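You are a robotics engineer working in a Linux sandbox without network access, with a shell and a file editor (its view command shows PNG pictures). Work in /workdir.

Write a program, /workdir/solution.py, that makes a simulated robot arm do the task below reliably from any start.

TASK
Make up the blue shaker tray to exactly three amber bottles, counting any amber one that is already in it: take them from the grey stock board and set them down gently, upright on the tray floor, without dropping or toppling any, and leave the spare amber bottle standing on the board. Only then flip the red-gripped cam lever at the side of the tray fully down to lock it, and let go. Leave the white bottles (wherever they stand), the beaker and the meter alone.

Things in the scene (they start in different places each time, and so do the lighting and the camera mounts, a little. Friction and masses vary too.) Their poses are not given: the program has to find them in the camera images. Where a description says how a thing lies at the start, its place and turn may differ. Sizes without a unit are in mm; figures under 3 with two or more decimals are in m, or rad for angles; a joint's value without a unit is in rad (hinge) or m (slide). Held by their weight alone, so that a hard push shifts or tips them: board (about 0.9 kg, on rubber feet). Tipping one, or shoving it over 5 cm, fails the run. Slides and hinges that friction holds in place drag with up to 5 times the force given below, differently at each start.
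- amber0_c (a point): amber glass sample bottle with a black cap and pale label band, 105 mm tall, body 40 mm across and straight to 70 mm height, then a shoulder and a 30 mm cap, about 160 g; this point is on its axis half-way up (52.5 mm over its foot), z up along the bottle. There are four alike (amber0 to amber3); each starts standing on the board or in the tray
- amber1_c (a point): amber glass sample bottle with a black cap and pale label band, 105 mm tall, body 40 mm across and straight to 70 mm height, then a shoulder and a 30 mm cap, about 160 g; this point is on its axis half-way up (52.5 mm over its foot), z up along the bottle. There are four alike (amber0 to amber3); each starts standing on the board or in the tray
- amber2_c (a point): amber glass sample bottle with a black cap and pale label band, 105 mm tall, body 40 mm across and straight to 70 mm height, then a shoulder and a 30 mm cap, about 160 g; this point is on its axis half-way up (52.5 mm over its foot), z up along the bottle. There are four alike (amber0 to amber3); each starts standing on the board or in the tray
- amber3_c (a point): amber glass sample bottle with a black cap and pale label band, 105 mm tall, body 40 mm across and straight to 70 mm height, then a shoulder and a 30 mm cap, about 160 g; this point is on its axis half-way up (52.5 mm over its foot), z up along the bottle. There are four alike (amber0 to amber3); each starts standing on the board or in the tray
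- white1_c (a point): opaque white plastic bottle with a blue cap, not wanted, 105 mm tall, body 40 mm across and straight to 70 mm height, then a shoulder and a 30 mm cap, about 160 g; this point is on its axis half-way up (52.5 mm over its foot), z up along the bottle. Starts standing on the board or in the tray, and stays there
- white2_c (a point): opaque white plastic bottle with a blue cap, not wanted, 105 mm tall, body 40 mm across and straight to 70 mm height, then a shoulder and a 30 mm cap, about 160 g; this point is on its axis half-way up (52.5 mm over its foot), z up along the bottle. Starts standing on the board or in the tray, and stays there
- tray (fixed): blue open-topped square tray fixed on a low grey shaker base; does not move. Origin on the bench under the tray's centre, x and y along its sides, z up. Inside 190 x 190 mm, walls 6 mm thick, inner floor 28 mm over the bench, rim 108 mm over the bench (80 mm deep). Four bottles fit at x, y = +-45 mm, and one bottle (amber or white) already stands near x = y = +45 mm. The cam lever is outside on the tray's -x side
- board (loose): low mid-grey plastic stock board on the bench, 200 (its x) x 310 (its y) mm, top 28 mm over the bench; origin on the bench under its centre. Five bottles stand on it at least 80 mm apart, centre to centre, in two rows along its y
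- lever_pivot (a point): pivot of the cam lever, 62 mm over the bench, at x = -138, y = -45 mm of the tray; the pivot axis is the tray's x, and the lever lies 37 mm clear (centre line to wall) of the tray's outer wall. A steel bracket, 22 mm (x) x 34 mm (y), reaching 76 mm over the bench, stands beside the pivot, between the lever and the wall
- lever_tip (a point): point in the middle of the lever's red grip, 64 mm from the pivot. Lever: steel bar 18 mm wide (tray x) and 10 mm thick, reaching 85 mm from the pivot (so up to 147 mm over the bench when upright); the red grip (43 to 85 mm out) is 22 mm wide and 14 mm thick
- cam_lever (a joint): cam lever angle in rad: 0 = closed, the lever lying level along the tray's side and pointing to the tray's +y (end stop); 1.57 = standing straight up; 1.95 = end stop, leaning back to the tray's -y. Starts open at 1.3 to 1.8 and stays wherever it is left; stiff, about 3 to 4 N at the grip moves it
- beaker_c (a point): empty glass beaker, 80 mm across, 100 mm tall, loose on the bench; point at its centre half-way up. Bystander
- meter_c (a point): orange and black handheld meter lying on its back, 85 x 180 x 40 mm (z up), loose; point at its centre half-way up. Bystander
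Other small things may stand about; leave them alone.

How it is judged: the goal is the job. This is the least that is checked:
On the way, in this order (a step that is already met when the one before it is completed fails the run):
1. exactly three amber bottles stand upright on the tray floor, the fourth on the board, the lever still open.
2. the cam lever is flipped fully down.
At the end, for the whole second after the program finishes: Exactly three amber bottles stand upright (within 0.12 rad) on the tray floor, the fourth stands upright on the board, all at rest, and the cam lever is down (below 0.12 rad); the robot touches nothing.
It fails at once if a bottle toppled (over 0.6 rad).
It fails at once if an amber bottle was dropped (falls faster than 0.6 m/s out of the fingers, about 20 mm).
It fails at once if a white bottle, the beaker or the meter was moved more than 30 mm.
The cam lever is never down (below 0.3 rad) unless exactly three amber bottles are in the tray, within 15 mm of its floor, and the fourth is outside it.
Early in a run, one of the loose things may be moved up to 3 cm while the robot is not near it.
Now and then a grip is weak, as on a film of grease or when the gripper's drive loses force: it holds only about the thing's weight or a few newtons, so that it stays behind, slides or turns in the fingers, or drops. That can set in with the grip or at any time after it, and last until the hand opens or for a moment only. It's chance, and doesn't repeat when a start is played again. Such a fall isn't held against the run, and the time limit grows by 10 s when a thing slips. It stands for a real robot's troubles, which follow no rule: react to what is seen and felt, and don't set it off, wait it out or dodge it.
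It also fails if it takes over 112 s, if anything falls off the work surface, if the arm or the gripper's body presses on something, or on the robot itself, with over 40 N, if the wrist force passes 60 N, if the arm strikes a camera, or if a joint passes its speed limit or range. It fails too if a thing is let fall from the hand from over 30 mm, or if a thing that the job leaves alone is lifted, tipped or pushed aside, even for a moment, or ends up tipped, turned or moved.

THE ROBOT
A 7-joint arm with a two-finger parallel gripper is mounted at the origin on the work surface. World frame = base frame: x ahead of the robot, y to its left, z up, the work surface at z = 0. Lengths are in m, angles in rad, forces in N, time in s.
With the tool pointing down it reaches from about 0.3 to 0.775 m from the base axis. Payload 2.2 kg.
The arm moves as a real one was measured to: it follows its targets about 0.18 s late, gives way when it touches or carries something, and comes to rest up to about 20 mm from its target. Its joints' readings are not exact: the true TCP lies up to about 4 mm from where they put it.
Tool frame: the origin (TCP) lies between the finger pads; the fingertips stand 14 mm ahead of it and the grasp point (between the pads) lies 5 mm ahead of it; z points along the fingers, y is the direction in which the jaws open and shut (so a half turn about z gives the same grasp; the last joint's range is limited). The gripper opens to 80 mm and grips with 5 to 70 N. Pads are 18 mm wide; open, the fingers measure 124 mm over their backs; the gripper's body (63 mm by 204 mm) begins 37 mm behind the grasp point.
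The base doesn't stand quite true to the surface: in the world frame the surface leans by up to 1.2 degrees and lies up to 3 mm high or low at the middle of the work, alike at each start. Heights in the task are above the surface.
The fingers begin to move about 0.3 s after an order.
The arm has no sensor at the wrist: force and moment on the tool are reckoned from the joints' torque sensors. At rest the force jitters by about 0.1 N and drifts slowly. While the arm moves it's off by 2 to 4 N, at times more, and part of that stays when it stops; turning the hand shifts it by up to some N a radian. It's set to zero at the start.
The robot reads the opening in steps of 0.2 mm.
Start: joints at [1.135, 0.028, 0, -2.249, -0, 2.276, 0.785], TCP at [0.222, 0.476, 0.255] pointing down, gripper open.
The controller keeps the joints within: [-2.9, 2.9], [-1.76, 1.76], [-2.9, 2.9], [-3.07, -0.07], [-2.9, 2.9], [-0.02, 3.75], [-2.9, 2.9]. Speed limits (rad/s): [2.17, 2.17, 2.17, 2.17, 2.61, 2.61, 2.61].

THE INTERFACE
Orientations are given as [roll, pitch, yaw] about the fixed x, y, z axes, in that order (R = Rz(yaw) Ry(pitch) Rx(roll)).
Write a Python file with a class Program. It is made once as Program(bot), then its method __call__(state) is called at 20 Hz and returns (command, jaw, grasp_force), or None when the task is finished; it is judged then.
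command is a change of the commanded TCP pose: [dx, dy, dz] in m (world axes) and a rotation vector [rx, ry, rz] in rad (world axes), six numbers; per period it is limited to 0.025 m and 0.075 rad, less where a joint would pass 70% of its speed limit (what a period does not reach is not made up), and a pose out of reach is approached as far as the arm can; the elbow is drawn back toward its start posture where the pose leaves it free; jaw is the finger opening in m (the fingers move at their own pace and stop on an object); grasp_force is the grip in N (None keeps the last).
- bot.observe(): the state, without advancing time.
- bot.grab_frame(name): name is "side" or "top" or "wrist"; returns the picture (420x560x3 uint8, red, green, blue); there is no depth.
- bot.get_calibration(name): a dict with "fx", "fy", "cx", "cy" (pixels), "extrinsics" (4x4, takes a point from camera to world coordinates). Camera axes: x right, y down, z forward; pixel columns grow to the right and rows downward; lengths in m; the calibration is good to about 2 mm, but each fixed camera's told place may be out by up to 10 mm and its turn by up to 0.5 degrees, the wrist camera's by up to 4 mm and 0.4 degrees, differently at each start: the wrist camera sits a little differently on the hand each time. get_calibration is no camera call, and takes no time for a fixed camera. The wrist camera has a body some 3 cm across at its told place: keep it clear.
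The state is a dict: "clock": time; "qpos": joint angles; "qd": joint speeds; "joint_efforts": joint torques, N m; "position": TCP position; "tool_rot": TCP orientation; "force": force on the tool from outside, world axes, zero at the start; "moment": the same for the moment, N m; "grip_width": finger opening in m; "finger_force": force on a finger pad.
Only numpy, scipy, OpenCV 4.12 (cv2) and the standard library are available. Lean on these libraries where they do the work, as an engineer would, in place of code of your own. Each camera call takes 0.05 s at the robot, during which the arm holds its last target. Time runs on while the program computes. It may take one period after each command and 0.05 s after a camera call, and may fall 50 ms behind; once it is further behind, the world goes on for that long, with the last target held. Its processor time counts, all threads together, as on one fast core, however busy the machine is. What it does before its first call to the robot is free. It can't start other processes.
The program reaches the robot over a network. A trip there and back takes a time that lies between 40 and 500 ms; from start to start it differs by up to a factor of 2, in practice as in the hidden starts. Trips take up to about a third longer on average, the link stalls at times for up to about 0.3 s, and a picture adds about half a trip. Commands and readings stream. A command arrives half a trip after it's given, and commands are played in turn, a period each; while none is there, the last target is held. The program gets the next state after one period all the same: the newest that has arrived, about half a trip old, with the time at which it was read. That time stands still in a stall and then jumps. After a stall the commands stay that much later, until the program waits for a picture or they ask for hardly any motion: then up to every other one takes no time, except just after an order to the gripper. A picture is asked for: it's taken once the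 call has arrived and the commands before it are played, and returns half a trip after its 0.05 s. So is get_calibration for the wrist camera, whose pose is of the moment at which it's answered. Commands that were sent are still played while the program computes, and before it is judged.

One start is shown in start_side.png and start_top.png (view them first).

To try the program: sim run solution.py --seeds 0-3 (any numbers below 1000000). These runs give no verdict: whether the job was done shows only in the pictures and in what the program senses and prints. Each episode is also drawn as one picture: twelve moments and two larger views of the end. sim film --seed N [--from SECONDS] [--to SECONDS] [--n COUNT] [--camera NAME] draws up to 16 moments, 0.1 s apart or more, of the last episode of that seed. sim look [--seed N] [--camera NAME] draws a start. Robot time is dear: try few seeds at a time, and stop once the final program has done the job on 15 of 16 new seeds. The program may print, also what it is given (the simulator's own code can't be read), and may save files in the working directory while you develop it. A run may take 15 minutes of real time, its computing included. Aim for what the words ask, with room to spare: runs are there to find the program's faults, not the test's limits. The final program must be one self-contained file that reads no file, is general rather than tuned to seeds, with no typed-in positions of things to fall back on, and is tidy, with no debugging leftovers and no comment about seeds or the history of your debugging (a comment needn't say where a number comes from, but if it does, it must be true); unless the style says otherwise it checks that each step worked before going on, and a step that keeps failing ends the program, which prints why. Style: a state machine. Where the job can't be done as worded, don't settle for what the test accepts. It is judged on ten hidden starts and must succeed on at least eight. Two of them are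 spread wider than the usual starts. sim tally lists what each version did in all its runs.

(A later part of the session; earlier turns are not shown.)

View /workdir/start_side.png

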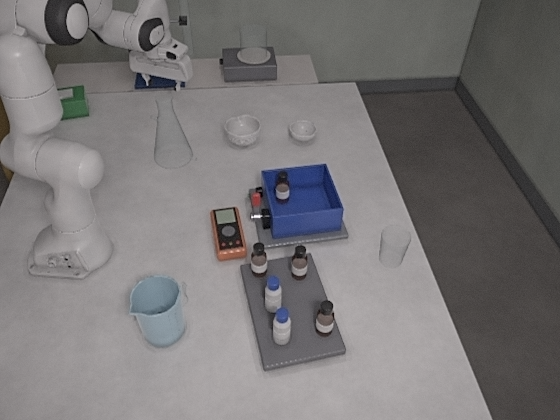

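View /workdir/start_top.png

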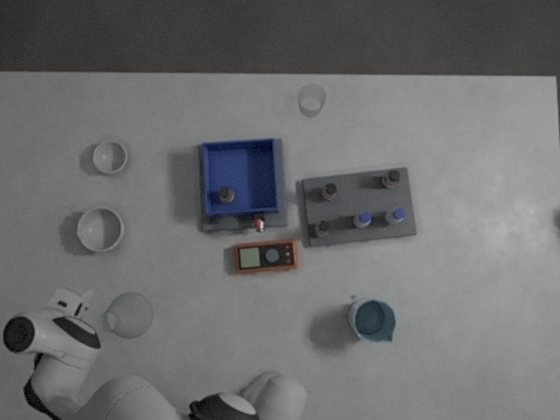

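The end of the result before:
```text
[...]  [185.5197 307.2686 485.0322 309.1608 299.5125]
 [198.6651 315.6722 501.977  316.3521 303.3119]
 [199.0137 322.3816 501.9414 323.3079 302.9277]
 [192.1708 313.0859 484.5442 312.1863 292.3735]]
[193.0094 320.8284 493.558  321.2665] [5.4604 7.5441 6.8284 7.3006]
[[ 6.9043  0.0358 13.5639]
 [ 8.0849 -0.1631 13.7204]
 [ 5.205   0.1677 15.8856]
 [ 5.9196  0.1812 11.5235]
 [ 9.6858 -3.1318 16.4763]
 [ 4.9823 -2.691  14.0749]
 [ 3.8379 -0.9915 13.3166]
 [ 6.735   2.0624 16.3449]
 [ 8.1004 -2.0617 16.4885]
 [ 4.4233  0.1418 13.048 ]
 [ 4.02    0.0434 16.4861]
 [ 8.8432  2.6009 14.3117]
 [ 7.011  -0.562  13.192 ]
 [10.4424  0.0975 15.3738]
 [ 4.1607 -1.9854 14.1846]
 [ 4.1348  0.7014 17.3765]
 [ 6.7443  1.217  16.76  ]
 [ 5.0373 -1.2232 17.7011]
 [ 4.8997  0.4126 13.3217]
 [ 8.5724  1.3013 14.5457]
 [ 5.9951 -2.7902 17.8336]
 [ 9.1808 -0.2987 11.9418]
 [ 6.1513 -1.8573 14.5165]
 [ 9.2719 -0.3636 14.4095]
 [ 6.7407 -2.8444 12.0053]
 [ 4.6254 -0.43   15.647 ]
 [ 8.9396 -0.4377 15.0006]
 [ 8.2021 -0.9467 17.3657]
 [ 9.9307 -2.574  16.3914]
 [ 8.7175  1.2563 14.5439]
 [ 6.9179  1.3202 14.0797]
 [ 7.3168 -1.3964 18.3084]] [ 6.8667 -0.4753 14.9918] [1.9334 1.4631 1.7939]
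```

```bash
cd /workdir; cat > vis.py <<'E'
"""Make up the shaker tray to three amber bottles, then lock its cam lever."""
import itertools

import cv2
import numpy as np
from scipy.optimize import least_squares
from scipy.spatial.transform import Rotation

cv2.setNumThreads(1)

# Things (m).
BOTTLE_HEIGHT, BODY_RADIUS, CAP_RADIUS, SHOULDER_HEIGHT = 0.105, 0.020, 0.015, 0.070
FLOOR_HEIGHT, RIM_HEIGHT = 0.028, 0.108
CAP_HEIGHT = FLOOR_HEIGHT + BOTTLE_HEIGHT
TRAY_INNER, TRAY_OUTER = 0.095, 0.101
BOARD_HALF = np.array([0.100, 0.155])
PIVOT = np.array([-0.138, -0.045, 0.062])
GRIP_SPAN, GRIP_HALF_WIDTH, GRIP_HALF_THICK = (0.043, 0.085), 0.011, 0.007
PAD_CORNERS = np.array([0.007, 0.0, 0.0148])
UP = np.array([0.0, 0.0, 1.0])


class Frame:
    """A level frame on the bench: an origin and a turn about the vertical."""

    def __init__(self, origin, yaw):
        self.origin, self.yaw = np.array(origin, float), float(yaw)
        c, s = np.cos(yaw), np.sin(yaw)
        self.axes = np.array([[c, -s, 0], [s, c, 0], [0, 0, 1]])

    def to_world(self, points):
        return np.asarray(points) @ self.axes.T + self.origin

    def to_local(self, points):
        return (np.asarray(points) - self.origin) @ self.axes


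class View:
    """A picture with the pinhole camera that took it."""

    def __init__(self, image, calibration, pose):
        self.image = image.astype(np.float32)
        c = calibration
        self.K = np.array([[c["fx"], 0, c["cx"]], [0, c["fy"], c["cy"]], [0, 0, 1]])
        self.axes, self.eye = pose[:3, :3], pose[:3, 3]

    def project(self, points):
        q = (np.asarray(points) - self.eye) @ self.axes @ self.K.T
        return q[..., :2] / q[..., 2:]

    def on_plane(self, pixels, z):
        pixels = np.asarray(pixels, float)
        rays = np.c_[pixels, np.ones(len(pixels))] @ np.linalg.inv(self.K).T @ self.axes.T
        return self.eye + rays * (z - self.eye[2]) / rays[:, 2:]

    def sample(self, points):
        """Colours at world points, given as an (n, m, 3) array."""
        pixels = self.project(points).astype(np.float32)
        return cv2.remap(self.image, pixels, None, cv2.INTER_LINEAR, borderMode=cv2.BORDER_REPLICATE)

    def plan(self, frame, half, z, step):
        """Plan view of the level plane z over a frame, and the world point of each cell."""
        xs, ys = (np.arange(-h, h + step / 2, step) for h in half)
        grid = np.stack(np.meshgrid(xs, ys, [z], indexing="ij"), -1)[:, :, 0]
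        points = frame.to_world(grid)
        return self.sample(points), points


def blueness(rgb):
    return (rgb[..., 2] - np.maximum(rgb[..., 0], rgb[..., 1])) / (rgb[..., 2] + 15)


def redness(rgb):
    r, g, b = np.moveaxis(rgb, -1, 0)
    return (r - g - 2 * np.maximum(g - b, 0)) / (r + 15)


def brownness(rgb):
    return (rgb[..., 0] - rgb[..., 2]) / (rgb[..., 0] + 15)


def largest_blob(mask):
    count, labels, stats, _ = cv2.connectedComponentsWithStats(mask.astype(np.uint8))
    if count < 2:
        return None
    return labels == 1 + np.argmax(stats[1:, cv2.CC_STAT_AREA])


def circle(count):
    a = np.arange(count) * 2 * np.pi / count
    return np.c_[np.cos(a), np.sin(a), np.zeros(count)]


def edge_peaks(strength, offsets):
    """Offset and height of each row's peak, to a fraction of a sample."""
    k = np.clip(strength.argmax(1), 1, strength.shape[1] - 2)
    a, b, c = (strength[np.arange(len(k)), k + i] for i in (-1, 0, 1))
    shift = np.clip(0.5 * (a - c) / np.minimum(a - 2 * b + c, -1e-9), -1, 1)
    return offsets[k] + shift * (offsets[1] - offsets[0]), b


def find_pad_corners(image):
    """Pixels of the inner tip corners of the two wide-open black pads, or None."""
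    grey = cv2.GaussianBlur(image.max(2).astype(np.float32), (0, 0), 1.0)
    corners = []
    for first, last, side in ((130, 229, 1), (559, 460, -1)):
        window = grey[290:400, first:last + side:side]
        dark = window < np.percentile(window, [15, 70]).mean()
        pad = largest_blob(cv2.morphologyEx(dark.astype(np.uint8), cv2.MORPH_OPEN, np.ones((5, 5))))
        if pad is None:
            return None
        row = np.argmax(pad.sum(1) > 20)
        if not 4 <= row < 80:
            return None
        col = pad.shape[1] - 1 - np.argmax(pad[row + 7, ::-1])
        if not 25 <= col < 94:
            return None
        steps = np.arange(9) - 3.5
        down = np.maximum(-np.diff(window[row - 4:row + 6, col - 25:col - 8].mean(1)), 1e-3)
        across = np.maximum(np.diff(window[row + 5:row + 10, col - 4:col + 6].mean(0)), 1e-3)
        corners.append([first + side * (col + np.average(steps, weights=across ** 2)),
                        290 + row + np.average(steps, weights=down ** 2)])
    return np.array(corners)


def mount_error(image, calibration, mount, opening):
    """Shift of the wrist camera from its told place on the hand, judged by the pads, or None."""
    corners = find_pad_corners(image)
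    if corners is None:
        return None
    c = calibration
    depth = c["fx"] * opening / (corners[1, 0] - corners[0, 0])
    u, v = corners.mean(0)
    seen = depth * np.array([(u - c["cx"]) / c["fx"], (v - c["cy"]) / c["fy"], 1])
    shift = PAD_CORNERS - mount[:3, :3] @ seen - mount[:3, 3]
    return shift if np.linalg.norm(shift) < 0.007 else None


def tray_outline(view):
    """Frame of the square that holds the largest blue patch (its turn is modulo 90 degrees)."""
    blue = largest_blob(blueness(cv2.GaussianBlur(view.image, (0, 0), 1.0)) > 0.22)
    if blue is None:
        return None
    hull = cv2.convexHull(cv2.findNonZero(blue.astype(np.uint8)))[:, 0]
    centre, size, angle = cv2.minAreaRect(view.on_plane(hull, RIM_HEIGHT)[:, :2].astype(np.float32))
    if np.abs(np.array(size) - 2 * TRAY_OUTER).max() > 0.05:
        return None
    return Frame([*centre, 0], np.radians(angle))


def locate_tray(view):
    """Rough tray frame from overhead; the red grip tells which side is its -x."""
    outline = tray_outline(view)
    if outline is None:
        return None

    def red_at_lever(frame):
        spot = Frame(frame.to_world(PIVOT * [1, 1, 0]), frame.yaw)
        return redness(view.plan(spot, (0.025, 0.045), PIVOT[2] + 0.064, 0.002)[0]).max()

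    turns = (outline.yaw + np.arange(4) * np.pi / 2 + np.pi) % (2 * np.pi) - np.pi
    return max((Frame(outline.origin, yaw) for yaw in turns), key=red_at_lever)


def locate_board(view, tray):
    """Rough board frame from overhead: the rectangle of its size that is darker inside on all sides."""
    step = 0.005
    plan, points = view.plan(Frame([0.55, 0, 0], 0), (0.42, 0.75), FLOOR_HEIGHT, step)
    shade = cv2.GaussianBlur(np.log(plan.mean(2) + 10), (0, 0), 0.8)
    allowed = np.linalg.norm((points - tray.origin)[..., :2], axis=2) > 0.2
    slopes = [cv2.Sobel(shade, cv2.CV_32F, *d) / 8 for d in ((0, 1), (1, 0))]
    length = np.hypot(*slopes) + 0.04
    slopes = [s / length for s in slopes]
    reach = 40
    best = (0, None)
    for yaw in np.radians(np.arange(-90, 90, 4)):
        axes = Frame([0, 0, 0], yaw).axes[:2, :2].T
        kernels = np.zeros((2, 2 * reach + 1, 2 * reach + 1), np.float32)
        for axis, sign in itertools.product((0, 1), (-1, 1)):
            along = np.linspace(-0.9, 0.9, 30)[:, None] * BOARD_HALF[1 - axis] * axes[1 - axis]
            i, j = (np.rint((sign * BOARD_HALF[axis] * axes[axis] + along) / step).astype(int) + reach).T
            kernels[:, i, j] = sign * axes[axis][:, None] / 120
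        score = allowed * sum(cv2.filter2D(s, -1, k, borderType=cv2.BORDER_CONSTANT) for s, k in zip(slopes, kernels))
        cell = np.unravel_index(score.argmax(), score.shape)
        if score[cell] > best[0]:
            best = (score[cell], Frame([*points[cell][:2], 0], yaw))
    DBG.append(best[0])
    return best[1] if best[0] > 0.25 else None
DBG=[]
E
cat > t2.py <<'E'
from vis import *
import pickle,glob,time
log,sh=pickle.load(open(sorted(glob.glob('d/probe_*.pkl'))[0],'rb'));c=sh[0][2]
out=[]
for s in range(2,14):
    im=cv2.imread(f'd/looktop_{s}.png');v=View(im[...,::-1],c,c['extrinsics'])
    t0=time.time();t=locate_tray(v);b=locate_board(v,t);print(s,t.origin.round(3),round(t.yaw,2),b.origin.round(3),round(b.yaw,2),DBG[-1],time.time()-t0)
    for f,h,z in((t,(.101,.101),.108),(b,BOARD_HALF,.028)):
        cv2.polylines(im,[v.project(f.to_world([[h[0]*i,h[1]*j,z] for i,j in((-1,-1),(1,-1),(1,1),(-1,1))])).round().astype(np.int32)],False,(0,255,0))
    out.append(im[80:300,80:480])
cv2.imwrite('d/m.png',np.vstack([np.hstack(out[i*3:i*3+3]) for i in range(4)]))
E
python3 t2.py
```

View /workdir/d/m.png

```text
2 [0.571 0.275 0.   ] -0.12 [ 0.595 -0.105  0.   ] -0.1 0.7429187 1.1857805252075195
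3 [ 0.556 -0.298  0.   ] 0.02 [0.55 0.08 0.  ] -0.1 0.5501881 1.1714937686920166
4 [0.547 0.167 0.   ] -0.12 [ 0.535 -0.24   0.   ] -0.1 0.72108483 1.1835050582885742
5 [ 0.528 -0.088  0.   ] -0.03 [0.555 0.34  0.   ] -0.1 0.58317304 1.2146916389465332
6 [0.496 0.298 0.   ] -0.03 [ 0.525 -0.095  0.   ] -0.03 0.68346703 1.2032392024993896
7 [ 0.575 -0.297  0.   ] -0.08 [0.59 0.11 0.  ] 0.1 0.66796434 1.18052077293396
8 [0.561 0.267 0.   ] 0.07 [ 0.59 -0.16  0.  ] -0.03 0.64231694 1.2613615989685059
9 [ 0.529 -0.245  0.   ] 0.13 [0.52  0.125 0.   ] 0.17 0.6487564 1.2750673294067383
10 [0.557 0.296 0.   ] -0.11 [ 0.665 -0.105  0.   ] 0.1 0.64640594 1.1808996200561523
11 [0.584 0.096 0.   ] -0.11 [ 0.51 -0.28  0.  ] -0.1 0.75314367 1.1929962635040283
12 [ 0.551 -0.12   0.   ] -0.09 [0.55  0.245 0.   ] -0.1 0.5307073 1.2625105381011963
13 [ 0.595 -0.189  0.   ] -0.04 [0.625 0.21  0.   ] -0.1 0.65129745 1.228039026260376
```

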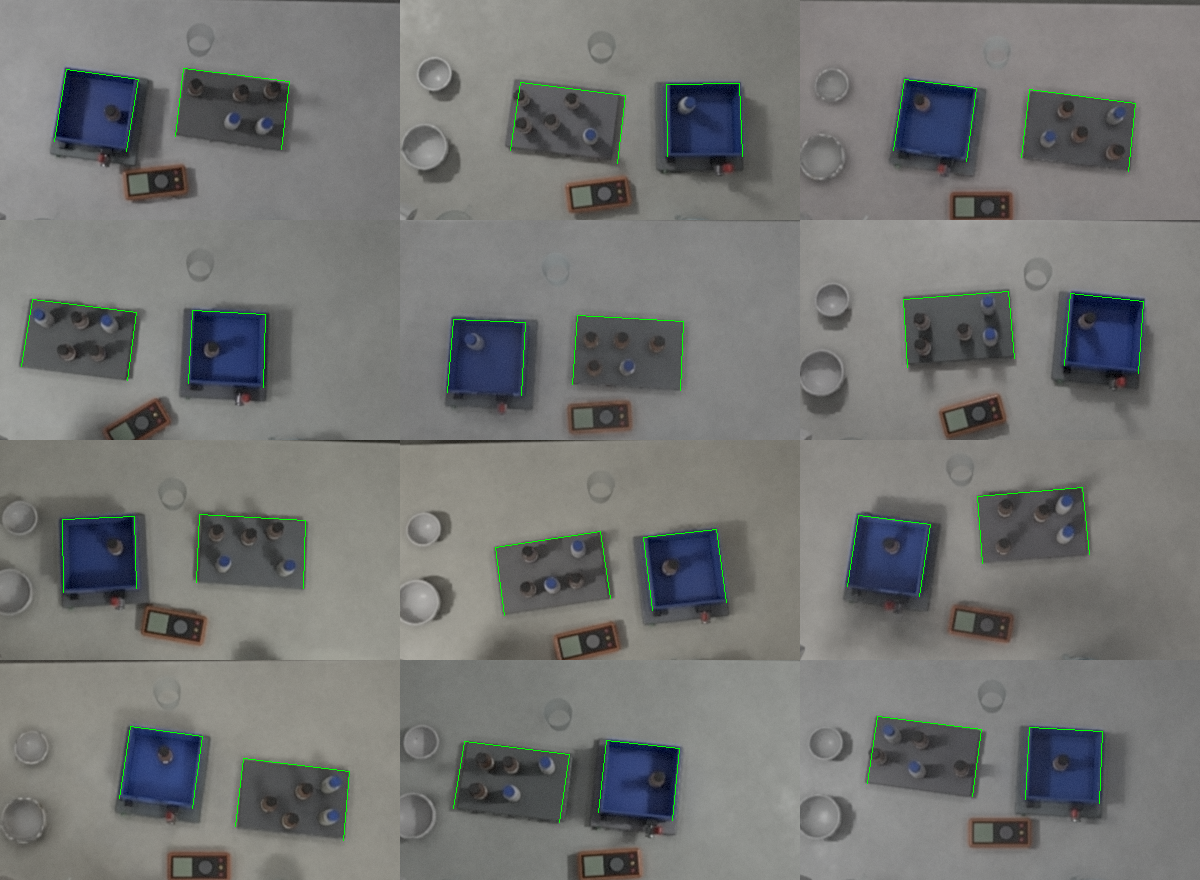

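```bash
cd /workdir; python3 - <<'E'
s=open('vis.py').read()
s=s.replace("step = 0.005","step = 0.008").replace("reach = 40","reach = 24").replace("(-90, 90, 4)","(-90, 90, 5)").replace("(0, 0), 0.8)\n    allowed","(0, 0), 0.6)\n    allowed")
s=s.replace("""kernels[:, i, j] = sign * axes[axis][:, None] / 120""","""kernels[:, i, j] = sign * axes[axis][:, None] / 80""").replace("0.9, 30)","0.9, 20)").replace("+ 0.04\n","+ 0.05\n")
s=s.replace("DBG=[]\n","")
s+='''

def fit_tray(view, tray):
    """Tray frame, height included, fitted to the outer edge of its rim from above, or None."""
    outline = tray_outline(view)
    if outline is None:
        return None
    turn = (outline.yaw - tray.yaw + np.pi / 4) % (np.pi / 2) - np.pi / 4
    pose = np.array([*outline.origin, tray.yaw + turn])
    normals = np.repeat(circle(4), 15, 0)
    along = np.tile(np.linspace(-0.085, 0.085, 15), 4)[:, None] * np.cross(UP, normals)
    for reach in (0.008, 0.003):
        frame = Frame(pose[:3], pose[3])
        offsets = np.arange(-reach, reach, 0.0004)
        rim = normals * TRAY_OUTER + along + RIM_HEIGHT * UP
        blue = blueness(view.sample(frame.to_world(rim[:, None] + offsets[:, None] * normals[:, None])))
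        shift, strength = edge_peaks(-np.gradient(cv2.blur(blue, (3, 1)), axis=1), offsets)
        found = strength > 0.02
        if found.sum() < 36:
            return None
        pixels = view.project(frame.to_world(rim + shift[:, None] * normals))[found]

        def misses(p):
            local = Frame(p[:3], p[3]).to_local(view.on_plane(pixels, p[2] + RIM_HEIGHT))
            return (local * normals[found]).sum(1) - TRAY_OUTER

        fit = least_squares(misses, pose, loss="cauchy", f_scale=0.0007, x_scale=[1, 1, 1, 10])
        pose = fit.x
    if np.median(np.abs(fit.fun)) > 0.0015 or abs(pose[2]) > 0.02:
        return None
    return Frame(pose[:3], pose[3])


def bottle_kind(view, cap):
    """'amber' or 'white' by the colours of the cap and of the body seen beside it, else None."""
    top = view.sample((cap + 0.008 * circle(16))[None])[0]
    drops = np.array([0.032, 0.038, 0.07, 0.095])[:, None, None] * UP
    body = (cap + 0.018 * circle(24) - drops).reshape(-1, 3)
    beside = np.linalg.norm(view.on_plane(view.project(body), cap[2]) - cap, axis=1) > CAP_RADIUS + 0.001
    if beside.sum() < 8:
        beside[:24] = True
    body = view.sample(body[beside][None])[0]
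    brown = np.mean(brownness(body) > 0.16)
    pale = np.mean((np.abs(blueness(body)) < 0.15) & (body.mean(1) > 1.1 * np.median(top.mean(1))))
    DBG.append((round(float(np.median(blueness(top))),2),round(float(np.median(brownness(top))),2),round(brown,2),round(pale,2)))
    if np.median(blueness(top)) > 0.2:
        return "white" if pale > 0.4 else None
    return "amber" if brown > 0.2 and np.median(brownness(top)) < 0.2 else None


def find_bottles(view, frame, half):
    """Standing bottles over a part of a frame, as (kind, middle of the cap's top)."""
    step, radius = 0.001, int(CAP_RADIUS * 1000)
    plan, points = view.plan(frame, np.array(half) + CAP_RADIUS, CAP_HEIGHT, step)
    shade = cv2.GaussianBlur(np.log(plan + 15), (0, 0), 0.9)
    dx, dy = (cv2.Sobel(shade, cv2.CV_32F, *d) / 8 for d in ((0, 1), (1, 0)))
    rows, cols = np.array(plan.shape[:2]) - 2 * radius

    def clipped(slope):
        slope = np.maximum.reduce(cv2.split(np.abs(slope)))
        return np.minimum(slope / 0.06, 1)

    ring = np.zeros((rows, cols), np.float32)
    for nx, ny, _ in circle(32)[:16].astype(np.float32):
        edge = clipped(nx * dx + ny * dy) - 0.5 * clipped(nx * dy - ny * dx)
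        for sign in (-1, 1):
            i, j = (radius + round(sign * (radius - 0.3) * n) for n in (nx, ny))
            ring += edge[i:i + rows, j:j + cols] / 32
    disc = cv2.getStructuringElement(cv2.MORPH_ELLIPSE, (21, 21)).astype(np.float32)
    clutter = cv2.filter2D(clipped(np.hypot(dx, dy)), -1, disc / disc.sum())
    score = ring - clutter[radius:-radius, radius:-radius]
    peaks = np.argwhere((score > 0.1) & (score == cv2.dilate(score, np.ones((9, 9)))))
    bottles = []
    for i, j in sorted(peaks, key=lambda p: -score[tuple(p)])[:20]:
        cap = points[i + radius, j + radius]
        if all(np.linalg.norm(cap - other) > 1.8 * BODY_RADIUS for _, other in bottles):
            kind = bottle_kind(view, cap)
            DBG[-1]=(kind,round(float(score[i,j]),2),cap.round(3).tolist())+DBG[-1]
            if kind and score[i, j] > 0.25:
                bottles.append((kind, cap))
    return bottles


def fit_cap(view, cap):
    """Middle of a cap's top from close by; its height follows from its apparent size."""
    rays = circle(72)
    for reach in (0.003, 0.0015):
        offsets = np.arange(-reach, reach, 0.00015)
        lines = cap + (CAP_RADIUS + offsets)[:, None] * rays[:, None]
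        shade = cv2.blur(np.log(view.sample(lines) + 15), (3, 1))
        shift, _ = edge_peaks(np.abs(np.gradient(shade, axis=1)).sum(2), offsets)
        pixels = view.project(cap + (CAP_RADIUS + shift)[:, None] * rays)

        def misses(p):
            return np.linalg.norm(view.on_plane(pixels, p[2]) - p, axis=1) - CAP_RADIUS

        fit = least_squares(misses, cap, loss="cauchy", f_scale=0.0004)
        cap = fit.x
    return cap


def lever_point(angle, radius, lift=0.0):
    """A point of the lever in the tray frame; lift is toward the face that is pushed."""
    c, s = np.cos(angle), np.sin(angle)
    return PIVOT + np.array([0, radius * c - lift * s, radius * s + lift * c])


def read_lever(view, tray):
    """The lever angle at which the grip's outline best covers the red pixels, or None."""
    red = redness(view.image) > 0.3

    def outline(angle):
        corners = [lever_point(angle, r, h) + [x, 0, 0] for r in GRIP_SPAN
                   for h in (-GRIP_HALF_THICK, GRIP_HALF_THICK) for x in (-GRIP_HALF_WIDTH, GRIP_HALF_WIDTH)]
        return view.project(tray.to_world(corners))

    angles = np.arange(-0.2, 2.1, 0.015)
    outlines = np.array([outline(a) for a in angles])
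    low = np.maximum(outlines.min((0, 1)).astype(int), 0)
    high = outlines.max((0, 1)).astype(int)
    red = red[low[1]:high[1], low[0]:high[0]]
    if not red.any():
        return None
    covers = []
    for corners in outlines:
        mask = np.zeros(red.shape, np.uint8)
        cv2.fillConvexPoly(mask, cv2.convexHull(((corners - low) * 16).astype(np.int32)), 1, shift=4)
        covers.append((mask & red).sum() / (mask | red).sum())
    DBG.append(max(covers))
    return float(angles[np.argmax(covers)]) if max(covers) > 0.35 else None
DBG=[]
'''
open('vis.py','w').write(s)
E
python3 t2.py
cat > t3.py <<'E'
from vis import *
import pickle,glob,time
np.set_printoptions(precision=4,suppress=True,linewidth=200)
for f in sorted(glob.glob('d/probe_*.pkl')):
    log,sh=pickle.load(open(f,'rb'));c=sh[0][2]
    v=View(sh[0][1],c,c['extrinsics']);t=locate_tray(v);b=locate_board(v,t)
    W=[s for s in sh if s[0]=='wrist'];mount=None
    for k,(n,im,c,st) in enumerate(W[:7]):
        T=np.eye(4);T[:3,:3]=Rotation.from_euler('xyz',st['tool_rot']).as_matrix();T[:3,3]=st['position']
        if k==0:
            mount=np.linalg.inv(T)@c['extrinsics'];e=mount_error(im,c,mount,st['grip_width']);print('mount',e);mount[:3,3]+=e;continue
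        v=View(im,c,T@mount);DBG.clear();t0=time.time()
        if k<4:
            t2=fit_tray(v,t);print(k,'tray',t.origin,t2 and (t2.origin,t2.yaw));t=t2 or t
            print('lever',read_lever(v,t),DBG);DBG.clear()
            B=find_bottles(v,t,(.08,.08))
        else: B=find_bottles(v,b,BOARD_HALF+.02)
        print(k,time.time()-t0,*DBG,sep='\n   ')
        for kind,cap in B: print('  ->',kind,cap,fit_cap(v,cap))
E
python3 t3.py
```

```text
2 [0.571 0.275 0.   ] -0.12 [ 0.594 -0.11   0.   ] -0.09 0.7367468 0.6213757991790771
3 [ 0.556 -0.298  0.   ] 0.02 [0.546 0.082 0.   ] -0.09 0.58276534 0.6028749942779541
4 [0.547 0.167 0.   ] -0.12 [ 0.53  -0.238  0.   ] -0.09 0.72571504 0.6087906360626221
5 [ 0.528 -0.088  0.   ] -0.03 [0.554 0.338 0.   ] -0.09 0.65139335 0.6074347496032715
6 [0.496 0.298 0.   ] -0.03 [ 0.522 -0.094  0.   ] -0.09 0.66077167 0.6107847690582275
7 [ 0.575 -0.297  0.   ] -0.08 [0.594 0.106 0.   ] 0.09 0.68472517 0.694298505783081
8 [0.561 0.267 0.   ] 0.07 [ 0.594 -0.158  0.   ] -0.09 0.67352116 0.6318933963775635
9 [ 0.529 -0.245  0.   ] 0.13 [0.522 0.122 0.   ] 0.17 0.6611922 0.5987472534179688
10 [0.557 0.296 0.   ] -0.11 [ 0.666 -0.11   0.   ] 0.09 0.66828704 0.6545059680938721
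11 [0.584 0.096 0.   ] -0.11 [ 0.514 -0.278  0.   ] -0.09 0.749774 0.6375794410705566
12 [ 0.551 -0.12   0.   ] -0.09 [0.546 0.25  0.   ] -0.09 0.5312363 0.6065785884857178
13 [ 0.595 -0.189  0.   ] -0.04 [0.626 0.21  0.   ] -0.09 0.6582203 0.6154522895812988
mount [-0.0001  0.      0.0014]
1 tray [ 0.5558 -0.2977  0.    ] None
lever 1.6600000000000017 [np.float64(0.6668960770818995)]
1
   0.06040787696838379
   (None, 0.66, [0.599, -0.259, 0.133], 0.34, -0.8, np.float64(0.0), np.float64(0.19))
   (None, 0.14, [0.574, -0.293, 0.133], 0.35, -0.76, np.float64(0.0), np.float64(0.0))
   (None, 0.12, [0.57, -0.298, 0.133], 0.35, -0.78, np.float64(0.0), np.float64(0.0))
   (None, 0.12, [0.519, -0.377, 0.133], 0.44, -1.59, np.float64(0.0), np.float64(0.0))
   (None, 0.12, [0.481, -0.295, 0.133], 0.43, -1.38, np.float64(0.0), np.float64(0.0))
   (None, 0.12, [0.511, -0.378, 0.133], 0.44, -1.57, np.float64(0.0), np.float64(0.0))
   (None, 0.12, [0.565, -0.304, 0.133], 0.37, -0.85, np.float64(0.0), np.float64(0.0))
   (None, 0.11, [0.481, -0.287, 0.133], 0.43, -1.41, np.float64(0.0), np.float64(0.0))
   (None, 0.11, [0.53, -0.377, 0.133], 0.44, -1.53, np.float64(0.0), np.float64(0.0))
   (None, 0.11, [0.504, -0.377, 0.133], 0.44, -1.52, np.float64(0.0), np.float64(0.0))
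   (None, 0.1, [0.481, -0.312, 0.133], 0.44, -1.54, np.float64(0.0), np.float64(0.0))
   (None, 0.1, [0.519, -0.34, 0.133], 0.38, -0.95, np.float64(0.0), np.float64(0.0))
2 tray [ 0.5558 -0.2977  0.    ] None
lever 1.6450000000000016 [np.float64(0.664002557544757)]
2
   0.0692293643951416
   (None, 0.41, [0.603, -0.255, 0.133], 0.33, -0.75, np.float64(0.0), np.float64(0.05))
   (None, 0.22, [0.518, -0.37, 0.133], 0.44, -1.63, np.float64(0.0), np.float64(0.0))
   (None, 0.21, [0.491, -0.29, 0.133], 0.44, -1.57, np.float64(0.0), np.float64(0.0))
   (None, 0.2, [0.491, -0.339, 0.133], 0.45, -1.63, np.float64(0.0), np.float64(0.0))
   (None, 0.2, [0.632, -0.258, 0.133], 0.33, -0.75, np.float64(0.0), np.float64(0.0))
   (None, 0.2, [0.616, -0.257, 0.133], 0.33, -0.75, np.float64(0.0), np.float64(0.0))
   (None, 0.2, [0.525, -0.366, 0.133], 0.44, -1.63, np.float64(0.0), np.float64(0.0))
   (None, 0.2, [0.491, -0.333, 0.133], 0.45, -1.6, np.float64(0.0), np.float64(0.0))
   (None, 0.19, [0.588, -0.369, 0.133], 0.43, -1.54, np.float64(0.0), np.float64(0.0))
   (None, 0.19, [0.489, -0.273, 0.133], 0.44, -1.52, np.float64(0.0), np.float64(0.0))
   (None, 0.19, [0.564, -0.37, 0.133], 0.43, -1.53, np.float64(0.0), np.float64(0.0))
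   (None, 0.19, [0.551, -0.369, 0.133], 0.44, -1.56, np.float64(0.0), np.float64(0.0))
   (None, 0.19, [0.556, -0.369, 0.133], 0.44, -1.56, np.float64(0.0), np.float64(0.0))
   (None, 0.18, [0.49, -0.327, 0.133], 0.45, -1.58, np.float64(0.0), np.float64(0.0))
   (None, 0.18, [0.512, -0.369, 0.133], 0.44, -1.63, np.float64(0.0), np.float64(0.0))
   (None, 0.18, [0.491, -0.313, 0.133], 0.44, -1.61, np.float64(0.0), np.float64(0.0))
   (None, 0.16, [0.492, -0.304, 0.133], 0.44, -1.58, np.float64(0.0), np.float64(0.0))
   (None, 0.16, [0.53, -0.261, 0.133], 0.34, -0.73, np.float64(0.0), np.float64(0.0))
   (None, 0.15, [0.583, -0.339, 0.133], 0.36, -0.85, np.float64(0.0), np.float64(0.0))
   (None, 0.14, [0.583, -0.327, 0.133], 0.35, -0.83, np.float64(0.0), np.float64(0.0))
3 tray [ 0.5558 -0.2977  0.    ] None
lever 1.6750000000000018 [np.float64(0.6795653326265572)]
3
   0.06054234504699707
   (None, 0.26, [0.486, -0.262, 0.133], 0.32, -0.6, np.float64(0.0), np.float64(0.0))
   (None, 0.24, [0.48, -0.369, 0.133], 0.45, -1.67, np.float64(0.0), np.float64(0.0))
   (None, 0.18, [0.487, -0.371, 0.133], 0.45, -1.69, np.float64(0.0), np.float64(0.0))
   (None, 0.16, [0.482, -0.294, 0.133], 0.35, -0.83, np.float64(0.0), np.float64(0.0))
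   (None, 0.13, [0.498, -0.263, 0.133], 0.32, -0.63, np.float64(0.0), np.float64(0.0))
   (None, 0.11, [0.637, -0.376, 0.133], -0.09, 0.08, np.float64(0.0), np.float64(0.0))
4
   0.09852170944213867
   ('white', 0.65, [0.509, 0.015, 0.133], 0.33, -0.75, np.float64(0.0), np.float64(1.0))
   ('amber', 0.59, [0.543, 0.204, 0.133], -0.07, 0.06, np.float64(0.62), np.float64(0.24))
   ('amber', 0.49, [0.55, 0.121, 0.133], -0.07, 0.06, np.float64(0.55), np.float64(0.23))
   (None, 0.34, [0.517, 0.166, 0.133], -0.03, 0.03, np.float64(0.07), np.float64(0.0))
   ('amber', 0.34, [0.609, 0.064, 0.133], -0.07, 0.06, np.float64(0.46), np.float64(0.17))
   (None, 0.31, [0.579, 0.037, 0.133], -0.03, 0.03, np.float64(0.0), np.float64(0.86))
   (None, 0.3, [0.587, 0.143, 0.133], -0.03, 0.03, np.float64(0.04), np.float64(0.87))
   (None, 0.29, [0.535, 0.079, 0.133], -0.03, 0.03, np.float64(0.0), np.float64(0.84))
   (None, 0.28, [0.578, 0.176, 0.133], -0.03, 0.03, np.float64(0.06), np.float64(0.06))
   (None, 0.26, [0.505, 0.083, 0.133], -0.03, 0.03, np.float64(0.0), np.float64(0.0))
   (None, 0.22, [0.561, 0.063, 0.133], -0.03, 0.03, np.float64(0.0), np.float64(0.0))
   ('amber', 0.21, [0.622, 0.21, 0.133], -0.06, 0.06, np.float64(0.4), np.float64(0.19))
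   (None, 0.19, [0.59, 0.204, 0.133], -0.09, 0.09, np.float64(0.16), np.float64(0.0))
   (None, 0.19, [0.594, 0.214, 0.133], -0.09, 0.09, np.float64(0.15), np.float64(0.0))
   (None, 0.19, [0.618, 0.133, 0.133], -0.03, 0.03, np.float64(0.0), np.float64(0.0))
  -> white [0.509 0.015 0.133] [0.5064 0.0136 0.1246]
  -> amber [0.5426 0.2038 0.133 ] [0.5403 0.2107 0.1193]
  -> amber [0.5504 0.1208 0.133 ] [0.552  0.1139 0.1523]
  -> amber [0.6087 0.0645 0.133 ] [0.6098 0.066  0.1253]
5
   0.11658573150634766
   ('white', 0.63, [0.506, 0.018, 0.133], 0.35, -0.86, np.float64(0.0), np.float64(0.86))
   ('amber', 0.57, [0.548, 0.127, 0.133], -0.07, 0.06, np.float64(0.61), np.float64(0.24))
   (None, 0.33, [0.552, 0.047, 0.133], -0.03, 0.03, np.float64(0.0), np.float64(0.0))
   ('amber', 0.29, [0.435, 0.043, 0.133], -0.13, 0.08, np.float64(0.38), np.float64(0.44))
   (None, 0.28, [0.602, 0.142, 0.133], -0.28, 0.22, np.float64(0.0), np.float64(1.0))
   ('amber', 0.28, [0.42, -0.054, 0.133], -0.1, 0.09, np.float64(0.45), np.float64(0.22))
   (None, 0.24, [0.563, 0.06, 0.133], -0.03, 0.03, np.float64(0.0), np.float64(0.0))
   (None, 0.23, [0.545, -0.0, 0.133], -0.02, 0.02, np.float64(0.0), np.float64(0.09))
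   ('amber', 0.23, [0.431, 0.003, 0.133], -0.03, 0.03, np.float64(0.45), np.float64(0.31))
   (None, 0.2, [0.598, 0.023, 0.133], -0.03, 0.02, np.float64(0.0), np.float64(0.0))
   ('amber', 0.19, [0.667, 0.086, 0.133], -0.03, 0.03, np.float64(0.2), np.float64(0.01))
   (None, 0.19, [0.591, 0.099, 0.133], -0.03, 0.03, np.float64(0.15), np.float64(0.0))
   (None, 0.19, [0.523, 0.085, 0.133], -0.03, 0.03, np.float64(0.0), np.float64(0.0))
   (None, 0.19, [0.52, 0.078, 0.133], -0.03, 0.03, np.float64(0.0), np.float64(0.0))
   (None, 0.17, [0.596, 0.101, 0.133], -0.03, 0.03, np.float64(0.16), np.float64(0.0))
   (None, 0.16, [0.521, -0.028, 0.133], -0.09, 0.08, np.float64(0.0), np.float64(0.0))
   (None, 0.16, [0.593, -0.006, 0.133], -0.02, 0.02, np.float64(0.0), np.float64(0.0))
   (None, 0.16, [0.588, -0.006, 0.133], -0.02, 0.02, np.float64(0.0), np.float64(0.0))
  -> white [0.5063 0.0182 0.133 ] [0.506 0.017 0.13 ]
  -> amber [0.5479 0.127  0.133 ] [0.5479 0.1306 0.127 ]
  -> amber [0.4351 0.0425 0.133 ] [0.4534 0.0421 0.1519]
  -> amber [ 0.4197 -0.0535  0.133 ] [ 0.4198 -0.0517  0.1326]
6
   0.10030221939086914
   ('white', 0.62, [0.507, 0.019, 0.133], 0.35, -0.85, np.float64(0.0), np.float64(0.86))
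   ('amber', 0.51, [0.548, 0.127, 0.133], -0.06, 0.06, np.float64(0.61), np.float64(0.21))
   (None, 0.33, [0.552, 0.047, 0.133], -0.03, 0.03, np.float64(0.0), np.float64(0.0))
   ('amber', 0.32, [0.435, 0.044, 0.133], -0.13, 0.08, np.float64(0.37), np.float64(0.47))
   (None, 0.28, [0.604, 0.142, 0.133], -0.09, 0.08, np.float64(0.0), np.float64(0.99))
   (None, 0.24, [0.564, 0.06, 0.133], -0.03, 0.03, np.float64(0.0), np.float64(0.0))
   (None, 0.24, [0.545, -0.0, 0.133], -0.02, 0.02, np.float64(0.0), np.float64(0.07))
   (None, 0.23, [0.443, -0.075, 0.133], -0.07, 0.06, np.float64(0.0), np.float64(0.0))
   ('amber', 0.22, [0.433, 0.003, 0.133], -0.03, 0.03, np.float64(0.43), np.float64(0.34))
   (None, 0.2, [0.531, 0.211, 0.133], -0.03, 0.03, np.float64(0.0), np.float64(0.0))
   (None, 0.2, [0.521, 0.079, 0.133], -0.03, 0.03, np.float64(0.0), np.float64(0.0))
   (None, 0.2, [0.531, 0.24, 0.133], -0.03, 0.03, np.float64(0.0), np.float64(0.0))
   (None, 0.2, [0.532, 0.182, 0.133], -0.03, 0.03, np.float64(0.0), np.float64(0.0))
   (None, 0.2, [0.532, 0.192, 0.133], -0.03, 0.03, np.float64(0.0), np.float64(0.0))
   (None, 0.2, [0.531, 0.201, 0.133], -0.03, 0.03, np.float64(0.0), np.float64(0.0))
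   (None, 0.2, [0.532, 0.172, 0.133], -0.03, 0.03, np.float64(0.0), np.float64(0.0))
   (None, 0.2, [0.531, 0.221, 0.133], -0.03, 0.03, np.float64(0.0), np.float64(0.0))
   (None, 0.2, [0.531, 0.23, 0.133], -0.03, 0.03, np.float64(0.0), np.float64(0.0))
  -> white [0.5074 0.0191 0.133 ] [0.5056 0.017  0.1293]
  -> amber [0.5479 0.127  0.133 ] [0.5478 0.1309 0.1267]
  -> amber [0.4352 0.0435 0.133 ] [0.4493 0.0427 0.1464]
mount [ 0.0034 -0.0004 -0.0003]
1 tray [0.6005 0.2561 0.    ] (array([ 0.5973,  0.2432, -0.0023]), -0.16771074167631916)
lever 1.5100000000000016 [np.float64(0.6568471337579618)]
1
   0.08257174491882324
   ('amber', 0.53, [0.588, 0.203, 0.131], -0.07, 0.07, np.float64(0.52), np.float64(0.35))
   (None, 0.21, [0.573, 0.304, 0.131], 0.37, -0.78, np.float64(0.0), np.float64(0.0))
   (None, 0.2, [0.614, 0.166, 0.131], 0.44, -1.35, np.float64(0.03), np.float64(0.0))
   (None, 0.19, [0.534, 0.18, 0.131], 0.43, -1.29, np.float64(0.0), np.float64(0.0))
   (None, 0.16, [0.556, 0.176, 0.131], 0.44, -1.31, np.float64(0.0), np.float64(0.0))
   (None, 0.16, [0.551, 0.177, 0.131], 0.44, -1.36, np.float64(0.0), np.float64(0.0))
   (None, 0.16, [0.583, 0.303, 0.131], 0.36, -0.78, np.float64(0.0), np.float64(0.0))
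   (None, 0.16, [0.647, 0.161, 0.131], 0.43, -1.24, np.float64(0.0), np.float64(0.0))
   (None, 0.15, [0.54, 0.179, 0.131], 0.43, -1.31, np.float64(0.0), np.float64(0.0))
   (None, 0.15, [0.652, 0.293, 0.131], 0.34, -0.66, np.float64(0.0), np.float64(0.0))
   (None, 0.15, [0.52, 0.227, 0.131], 0.47, -1.41, np.float64(0.0), np.float64(0.0))
   (None, 0.14, [0.628, 0.164, 0.131], 0.44, -1.36, np.float64(0.0), np.float64(0.0))
   (None, 0.13, [0.594, 0.301, 0.131], 0.36, -0.76, np.float64(0.0), np.float64(0.0))
   (None, 0.13, [0.563, 0.175, 0.131], 0.44, -1.37, np.float64(0.0), np.float64(0.0))
   (None, 0.12, [0.633, 0.295, 0.131], 0.34, -0.68, np.float64(0.0), np.float64(0.0))
   (None, 0.12, [0.61, 0.299, 0.131], 0.35, -0.72, np.float64(0.0), np.float64(0.0))
   (None, 0.11, [0.618, 0.298, 0.131], 0.34, -0.7, np.float64(0.0), np.float64(0.0))
  -> amber [0.5875 0.2033 0.1307] [0.5871 0.2009 0.1272]
2 tray [ 0.5973  0.2432 -0.0023] None
lever 1.4950000000000017 [np.float64(0.6414040686078979)]
2
   0.07416105270385742
   ('amber', 0.62, [0.586, 0.205, 0.131], -0.07, 0.07, np.float64(0.63), np.float64(0.32))
   (None, 0.2, [0.63, 0.296, 0.131], 0.33, -0.65, np.float64(0.0), np.float64(0.0))
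   (None, 0.2, [0.613, 0.177, 0.131], 0.45, -1.48, np.float64(0.11), np.float64(0.03))
   (None, 0.16, [0.655, 0.292, 0.131], 0.33, -0.64, np.float64(0.0), np.float64(0.0))
   (None, 0.16, [0.589, 0.301, 0.131], 0.37, -0.79, np.float64(0.0), np.float64(0.0))
   (None, 0.13, [0.611, 0.299, 0.131], 0.35, -0.73, np.float64(0.0), np.float64(0.0))
   (None, 0.12, [0.638, 0.172, 0.131], 0.45, -1.48, np.float64(0.0), np.float64(0.0))
   (None, 0.11, [0.534, 0.305, 0.131], 0.47, -1.47, np.float64(0.0), np.float64(0.0))
   (None, 0.11, [0.567, 0.277, 0.131], 0.4, -1.08, np.float64(0.0), np.float64(0.0))
   (None, 0.11, [0.626, 0.206, 0.131], 0.41, -1.13, np.float64(0.07), np.float64(0.07))
   (None, 0.11, [0.648, 0.292, 0.131], 0.33, -0.64, np.float64(0.0), np.float64(0.0))
   (None, 0.11, [0.639, 0.294, 0.131], 0.33, -0.64, np.float64(0.0), np.float64(0.0))
   (None, 0.11, [0.526, 0.232, 0.131], 0.48, -1.53, np.float64(0.0), np.float64(0.0))
   (None, 0.11, [0.627, 0.174, 0.131], 0.45, -1.5, np.float64(0.0), np.float64(0.0))
   (None, 0.1, [0.673, 0.292, 0.131], 0.34, -0.64, np.float64(0.0), np.float64(0.0))
  -> amber [0.5857 0.2046 0.1307] [0.586  0.2039 0.131 ]
3 tray [ 0.5973  0.2432 -0.0023] None
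lever 1.5250000000000015 [np.float64(0.6516129032258065)]
3
   0.06425118446350098
   (None, 0.19, [0.514, 0.188, 0.131], 0.45, -1.45, np.float64(0.0), np.float64(0.0))
   (None, 0.17, [0.534, 0.185, 0.131], 0.45, -1.45, np.float64(0.0), np.float64(0.0))
   (None, 0.13, [0.538, 0.214, 0.131], 0.41, -1.12, np.float64(0.0), np.float64(0.0))
   (None, 0.13, [0.532, 0.275, 0.131], 0.37, -0.85, np.float64(0.0), np.float64(0.0))
   (None, 0.13, [0.657, 0.174, 0.131], 0.39, -1.05, np.float64(0.0), np.float64(0.0))
   (None, 0.12, [0.639, 0.17, 0.131], 0.39, -1.05, np.float64(0.0), np.float64(0.0))
   (None, 0.12, [0.626, 0.167, 0.131], 0.39, -1.05, np.float64(0.0), np.float64(0.0))
   (None, 0.12, [0.631, 0.168, 0.131], 0.39, -1.05, np.float64(0.0), np.float64(0.0))
   (None, 0.11, [0.62, 0.165, 0.131], 0.39, -1.05, np.float64(0.0), np.float64(0.0))
   (None, 0.11, [0.61, 0.163, 0.131], 0.39, -1.05, np.float64(0.0), np.float64(0.0))
   (None, 0.11, [0.524, 0.216, 0.131], 0.41, -1.12, np.float64(0.0), np.float64(0.0))
   (None, 0.11, [0.54, 0.22, 0.131], 0.41, -1.06, np.float64(0.0), np.float64(0.0))
4
   0.09289312362670898
   ('white', 0.7, [0.569, -0.135, 0.133], 0.37, -0.9, np.float64(0.0), np.float64(1.0))
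   ('white', 0.67, [0.553, -0.224, 0.133], 0.39, -1.01, np.float64(0.0), np.float64(0.8))
   ('amber', 0.55, [0.646, -0.162, 0.133], -0.07, 0.07, np.float64(0.75), np.float64(0.24))
   ('amber', 0.35, [0.665, -0.032, 0.133], -0.07, 0.06, np.float64(0.78), np.float64(0.19))
   (None, 0.27, [0.65, -0.07, 0.133], -0.05, 0.05, np.float64(0.0), np.float64(0.79))
   (None, 0.25, [0.574, -0.013, 0.133], -0.05, 0.04, np.float64(0.0), np.float64(0.0))
   (None, 0.25, [0.595, -0.216, 0.133], -0.05, 0.05, np.float64(0.0), np.float64(0.01))
   (None, 0.24, [0.68, -0.237, 0.133], -0.88, 0.47, np.float64(0.27), np.float64(0.71))
   (None, 0.18, [0.677, -0.208, 0.133], -0.05, 0.05, np.float64(0.02), np.float64(0.22))
   (None, 0.17, [0.676, 0.026, 0.133], -0.06, 0.06, np.float64(0.0), np.float64(0.0))
   (None, 0.17, [0.607, -0.15, 0.133], -0.05, 0.04, np.float64(0.0), np.float64(0.0))
   (None, 0.17, [0.678, -0.253, 0.133], -0.88, 0.47, np.float64(0.44), np.float64(0.46))
   (None, 0.17, [0.677, -0.303, 0.133], -0.88, 0.47, np.float64(0.53), np.float64(0.2))
   (None, 0.17, [0.677, -0.297, 0.133], -0.88, 0.47, np.float64(0.56), np.float64(0.19))
   (None, 0.17, [0.678, -0.259, 0.133], -0.88, 0.47, np.float64(0.48), np.float64(0.4))
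   (None, 0.17, [0.677, -0.309, 0.133], -0.88, 0.47, np.float64(0.53), np.float64(0.22))
  -> white [ 0.5688 -0.1346  0.133 ] [ 0.5664 -0.1368  0.1252]
  -> white [ 0.553  -0.2242  0.133 ] [ 0.5491 -0.2314  0.1209]
  -> amber [ 0.6461 -0.1624  0.133 ] [ 0.6474 -0.1643  0.1259]
  -> amber [ 0.6651 -0.0317  0.133 ] [ 0.6666 -0.0326  0.1306]
5
   0.09680509567260742
   ('white', 0.62, [0.569, -0.129, 0.133], 0.35, -0.78, np.float64(0.0), np.float64(0.89))
   (None, 0.28, [0.566, 0.024, 0.133], -0.07, 0.07, np.float64(0.0), np.float64(0.67))
   (None, 0.26, [0.588, -0.023, 0.133], -0.05, 0.04, np.float64(0.0), np.float64(0.0))
   (None, 0.23, [0.611, -0.134, 0.133], -0.05, 0.04, np.float64(0.01), np.float64(0.1))
   ('amber', 0.22, [0.658, -0.16, 0.133], -0.05, 0.05, np.float64(0.55), np.float64(0.4))
   (None, 0.22, [0.613, -0.122, 0.133], -0.05, 0.05, np.float64(0.06), np.float64(0.06))
   (None, 0.22, [0.578, -0.081, 0.133], -0.05, 0.05, np.float64(0.0), np.float64(0.05))
   (None, 0.21, [0.613, -0.127, 0.133], -0.05, 0.04, np.float64(0.03), np.float64(0.07))
   (None, 0.2, [0.575, -0.174, 0.133], -0.07, 0.07, np.float64(0.0), np.float64(0.0))
   (None, 0.18, [0.656, -0.034, 0.133], -0.33, 0.25, np.float64(0.07), np.float64(0.46))
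   (None, 0.17, [0.536, -0.178, 0.133], -0.07, 0.06, np.float64(0.0), np.float64(0.01))
   (None, 0.16, [0.61, -0.148, 0.133], -0.05, 0.04, np.float64(0.04), np.float64(0.4))
   (None, 0.16, [0.627, -0.029, 0.133], -0.05, 0.05, np.float64(0.0), np.float64(0.0))
   (None, 0.16, [0.586, 0.023, 0.133], -0.06, 0.06, np.float64(0.0), np.float64(0.72))
   (None, 0.15, [0.612, -0.158, 0.133], -0.05, 0.05, np.float64(0.13), np.float64(0.34))
   (None, 0.15, [0.653, -0.094, 0.133], -0.05, 0.05, np.float64(0.0), np.float64(0.42))
   (None, 0.15, [0.534, -0.287, 0.133], -0.07, 0.06, np.float64(0.0), np.float64(0.0))
   (None, 0.15, [0.579, 0.023, 0.133], -0.07, 0.07, np.float64(0.0), np.float64(0.68))
   (None, 0.15, [0.534, -0.281, 0.133], -0.07, 0.06, np.float64(0.0), np.float64(0.0))
   (None, 0.15, [0.534, -0.268, 0.133], -0.07, 0.06, np.float64(0.0), np.float64(0.0))
  -> white [ 0.5686 -0.1295  0.133 ] [ 0.5662 -0.1323  0.1278]
6
   0.09537029266357422
   ('white', 0.6, [0.569, -0.129, 0.133], 0.35, -0.79, np.float64(0.0), np.float64(0.91))
   (None, 0.25, [0.588, -0.024, 0.133], -0.05, 0.05, np.float64(0.0), np.float64(0.0))
   (None, 0.24, [0.567, 0.025, 0.133], -0.07, 0.06, np.float64(0.0), np.float64(0.67))
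   (None, 0.22, [0.611, -0.131, 0.133], -0.05, 0.04, np.float64(0.03), np.float64(0.05))
   (None, 0.21, [0.578, -0.081, 0.133], -0.05, 0.05, np.float64(0.0), np.float64(0.05))
   (None, 0.2, [0.616, -0.118, 0.133], -0.05, 0.05, np.float64(0.05), np.float64(0.0))
   (None, 0.19, [0.578, -0.174, 0.133], -0.07, 0.06, np.float64(0.0), np.float64(0.0))
   (None, 0.19, [0.65, -0.068, 0.133], -0.05, 0.05, np.float64(0.05), np.float64(0.78))
   (None, 0.19, [0.581, 0.023, 0.133], -0.07, 0.06, np.float64(0.0), np.float64(0.67))
   (None, 0.18, [0.601, 0.02, 0.133], -0.05, 0.04, np.float64(0.0), np.float64(0.7))
   (None, 0.18, [0.516, -0.18, 0.133], -0.07, 0.06, np.float64(0.0), np.float64(0.02))
   ('amber', 0.18, [0.657, -0.154, 0.133], -0.06, 0.06, np.float64(0.57), np.float64(0.24))
   (None, 0.18, [0.627, -0.029, 0.133], -0.05, 0.05, np.float64(0.02), np.float64(0.02))
   ('amber', 0.17, [0.715, -0.142, 0.133], -0.06, 0.06, np.float64(0.53), np.float64(0.26))
   ('amber', 0.17, [0.737, -0.138, 0.133], -0.06, 0.06, np.float64(0.49), np.float64(0.27))
   ('amber', 0.17, [0.72, -0.141, 0.133], -0.06, 0.06, np.float64(0.53), np.float64(0.27))
   ('amber', 0.17, [0.701, -0.145, 0.133], -0.06, 0.06, np.float64(0.57), np.float64(0.21))
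   ('amber', 0.17, [0.687, -0.147, 0.133], -0.06, 0.06, np.float64(0.58), np.float64(0.19))
   ('amber', 0.17, [0.73, -0.14, 0.133], -0.06, 0.06, np.float64(0.51), np.float64(0.28))
  -> white [ 0.5686 -0.1295  0.133 ] [ 0.5657 -0.1325  0.1272]
```

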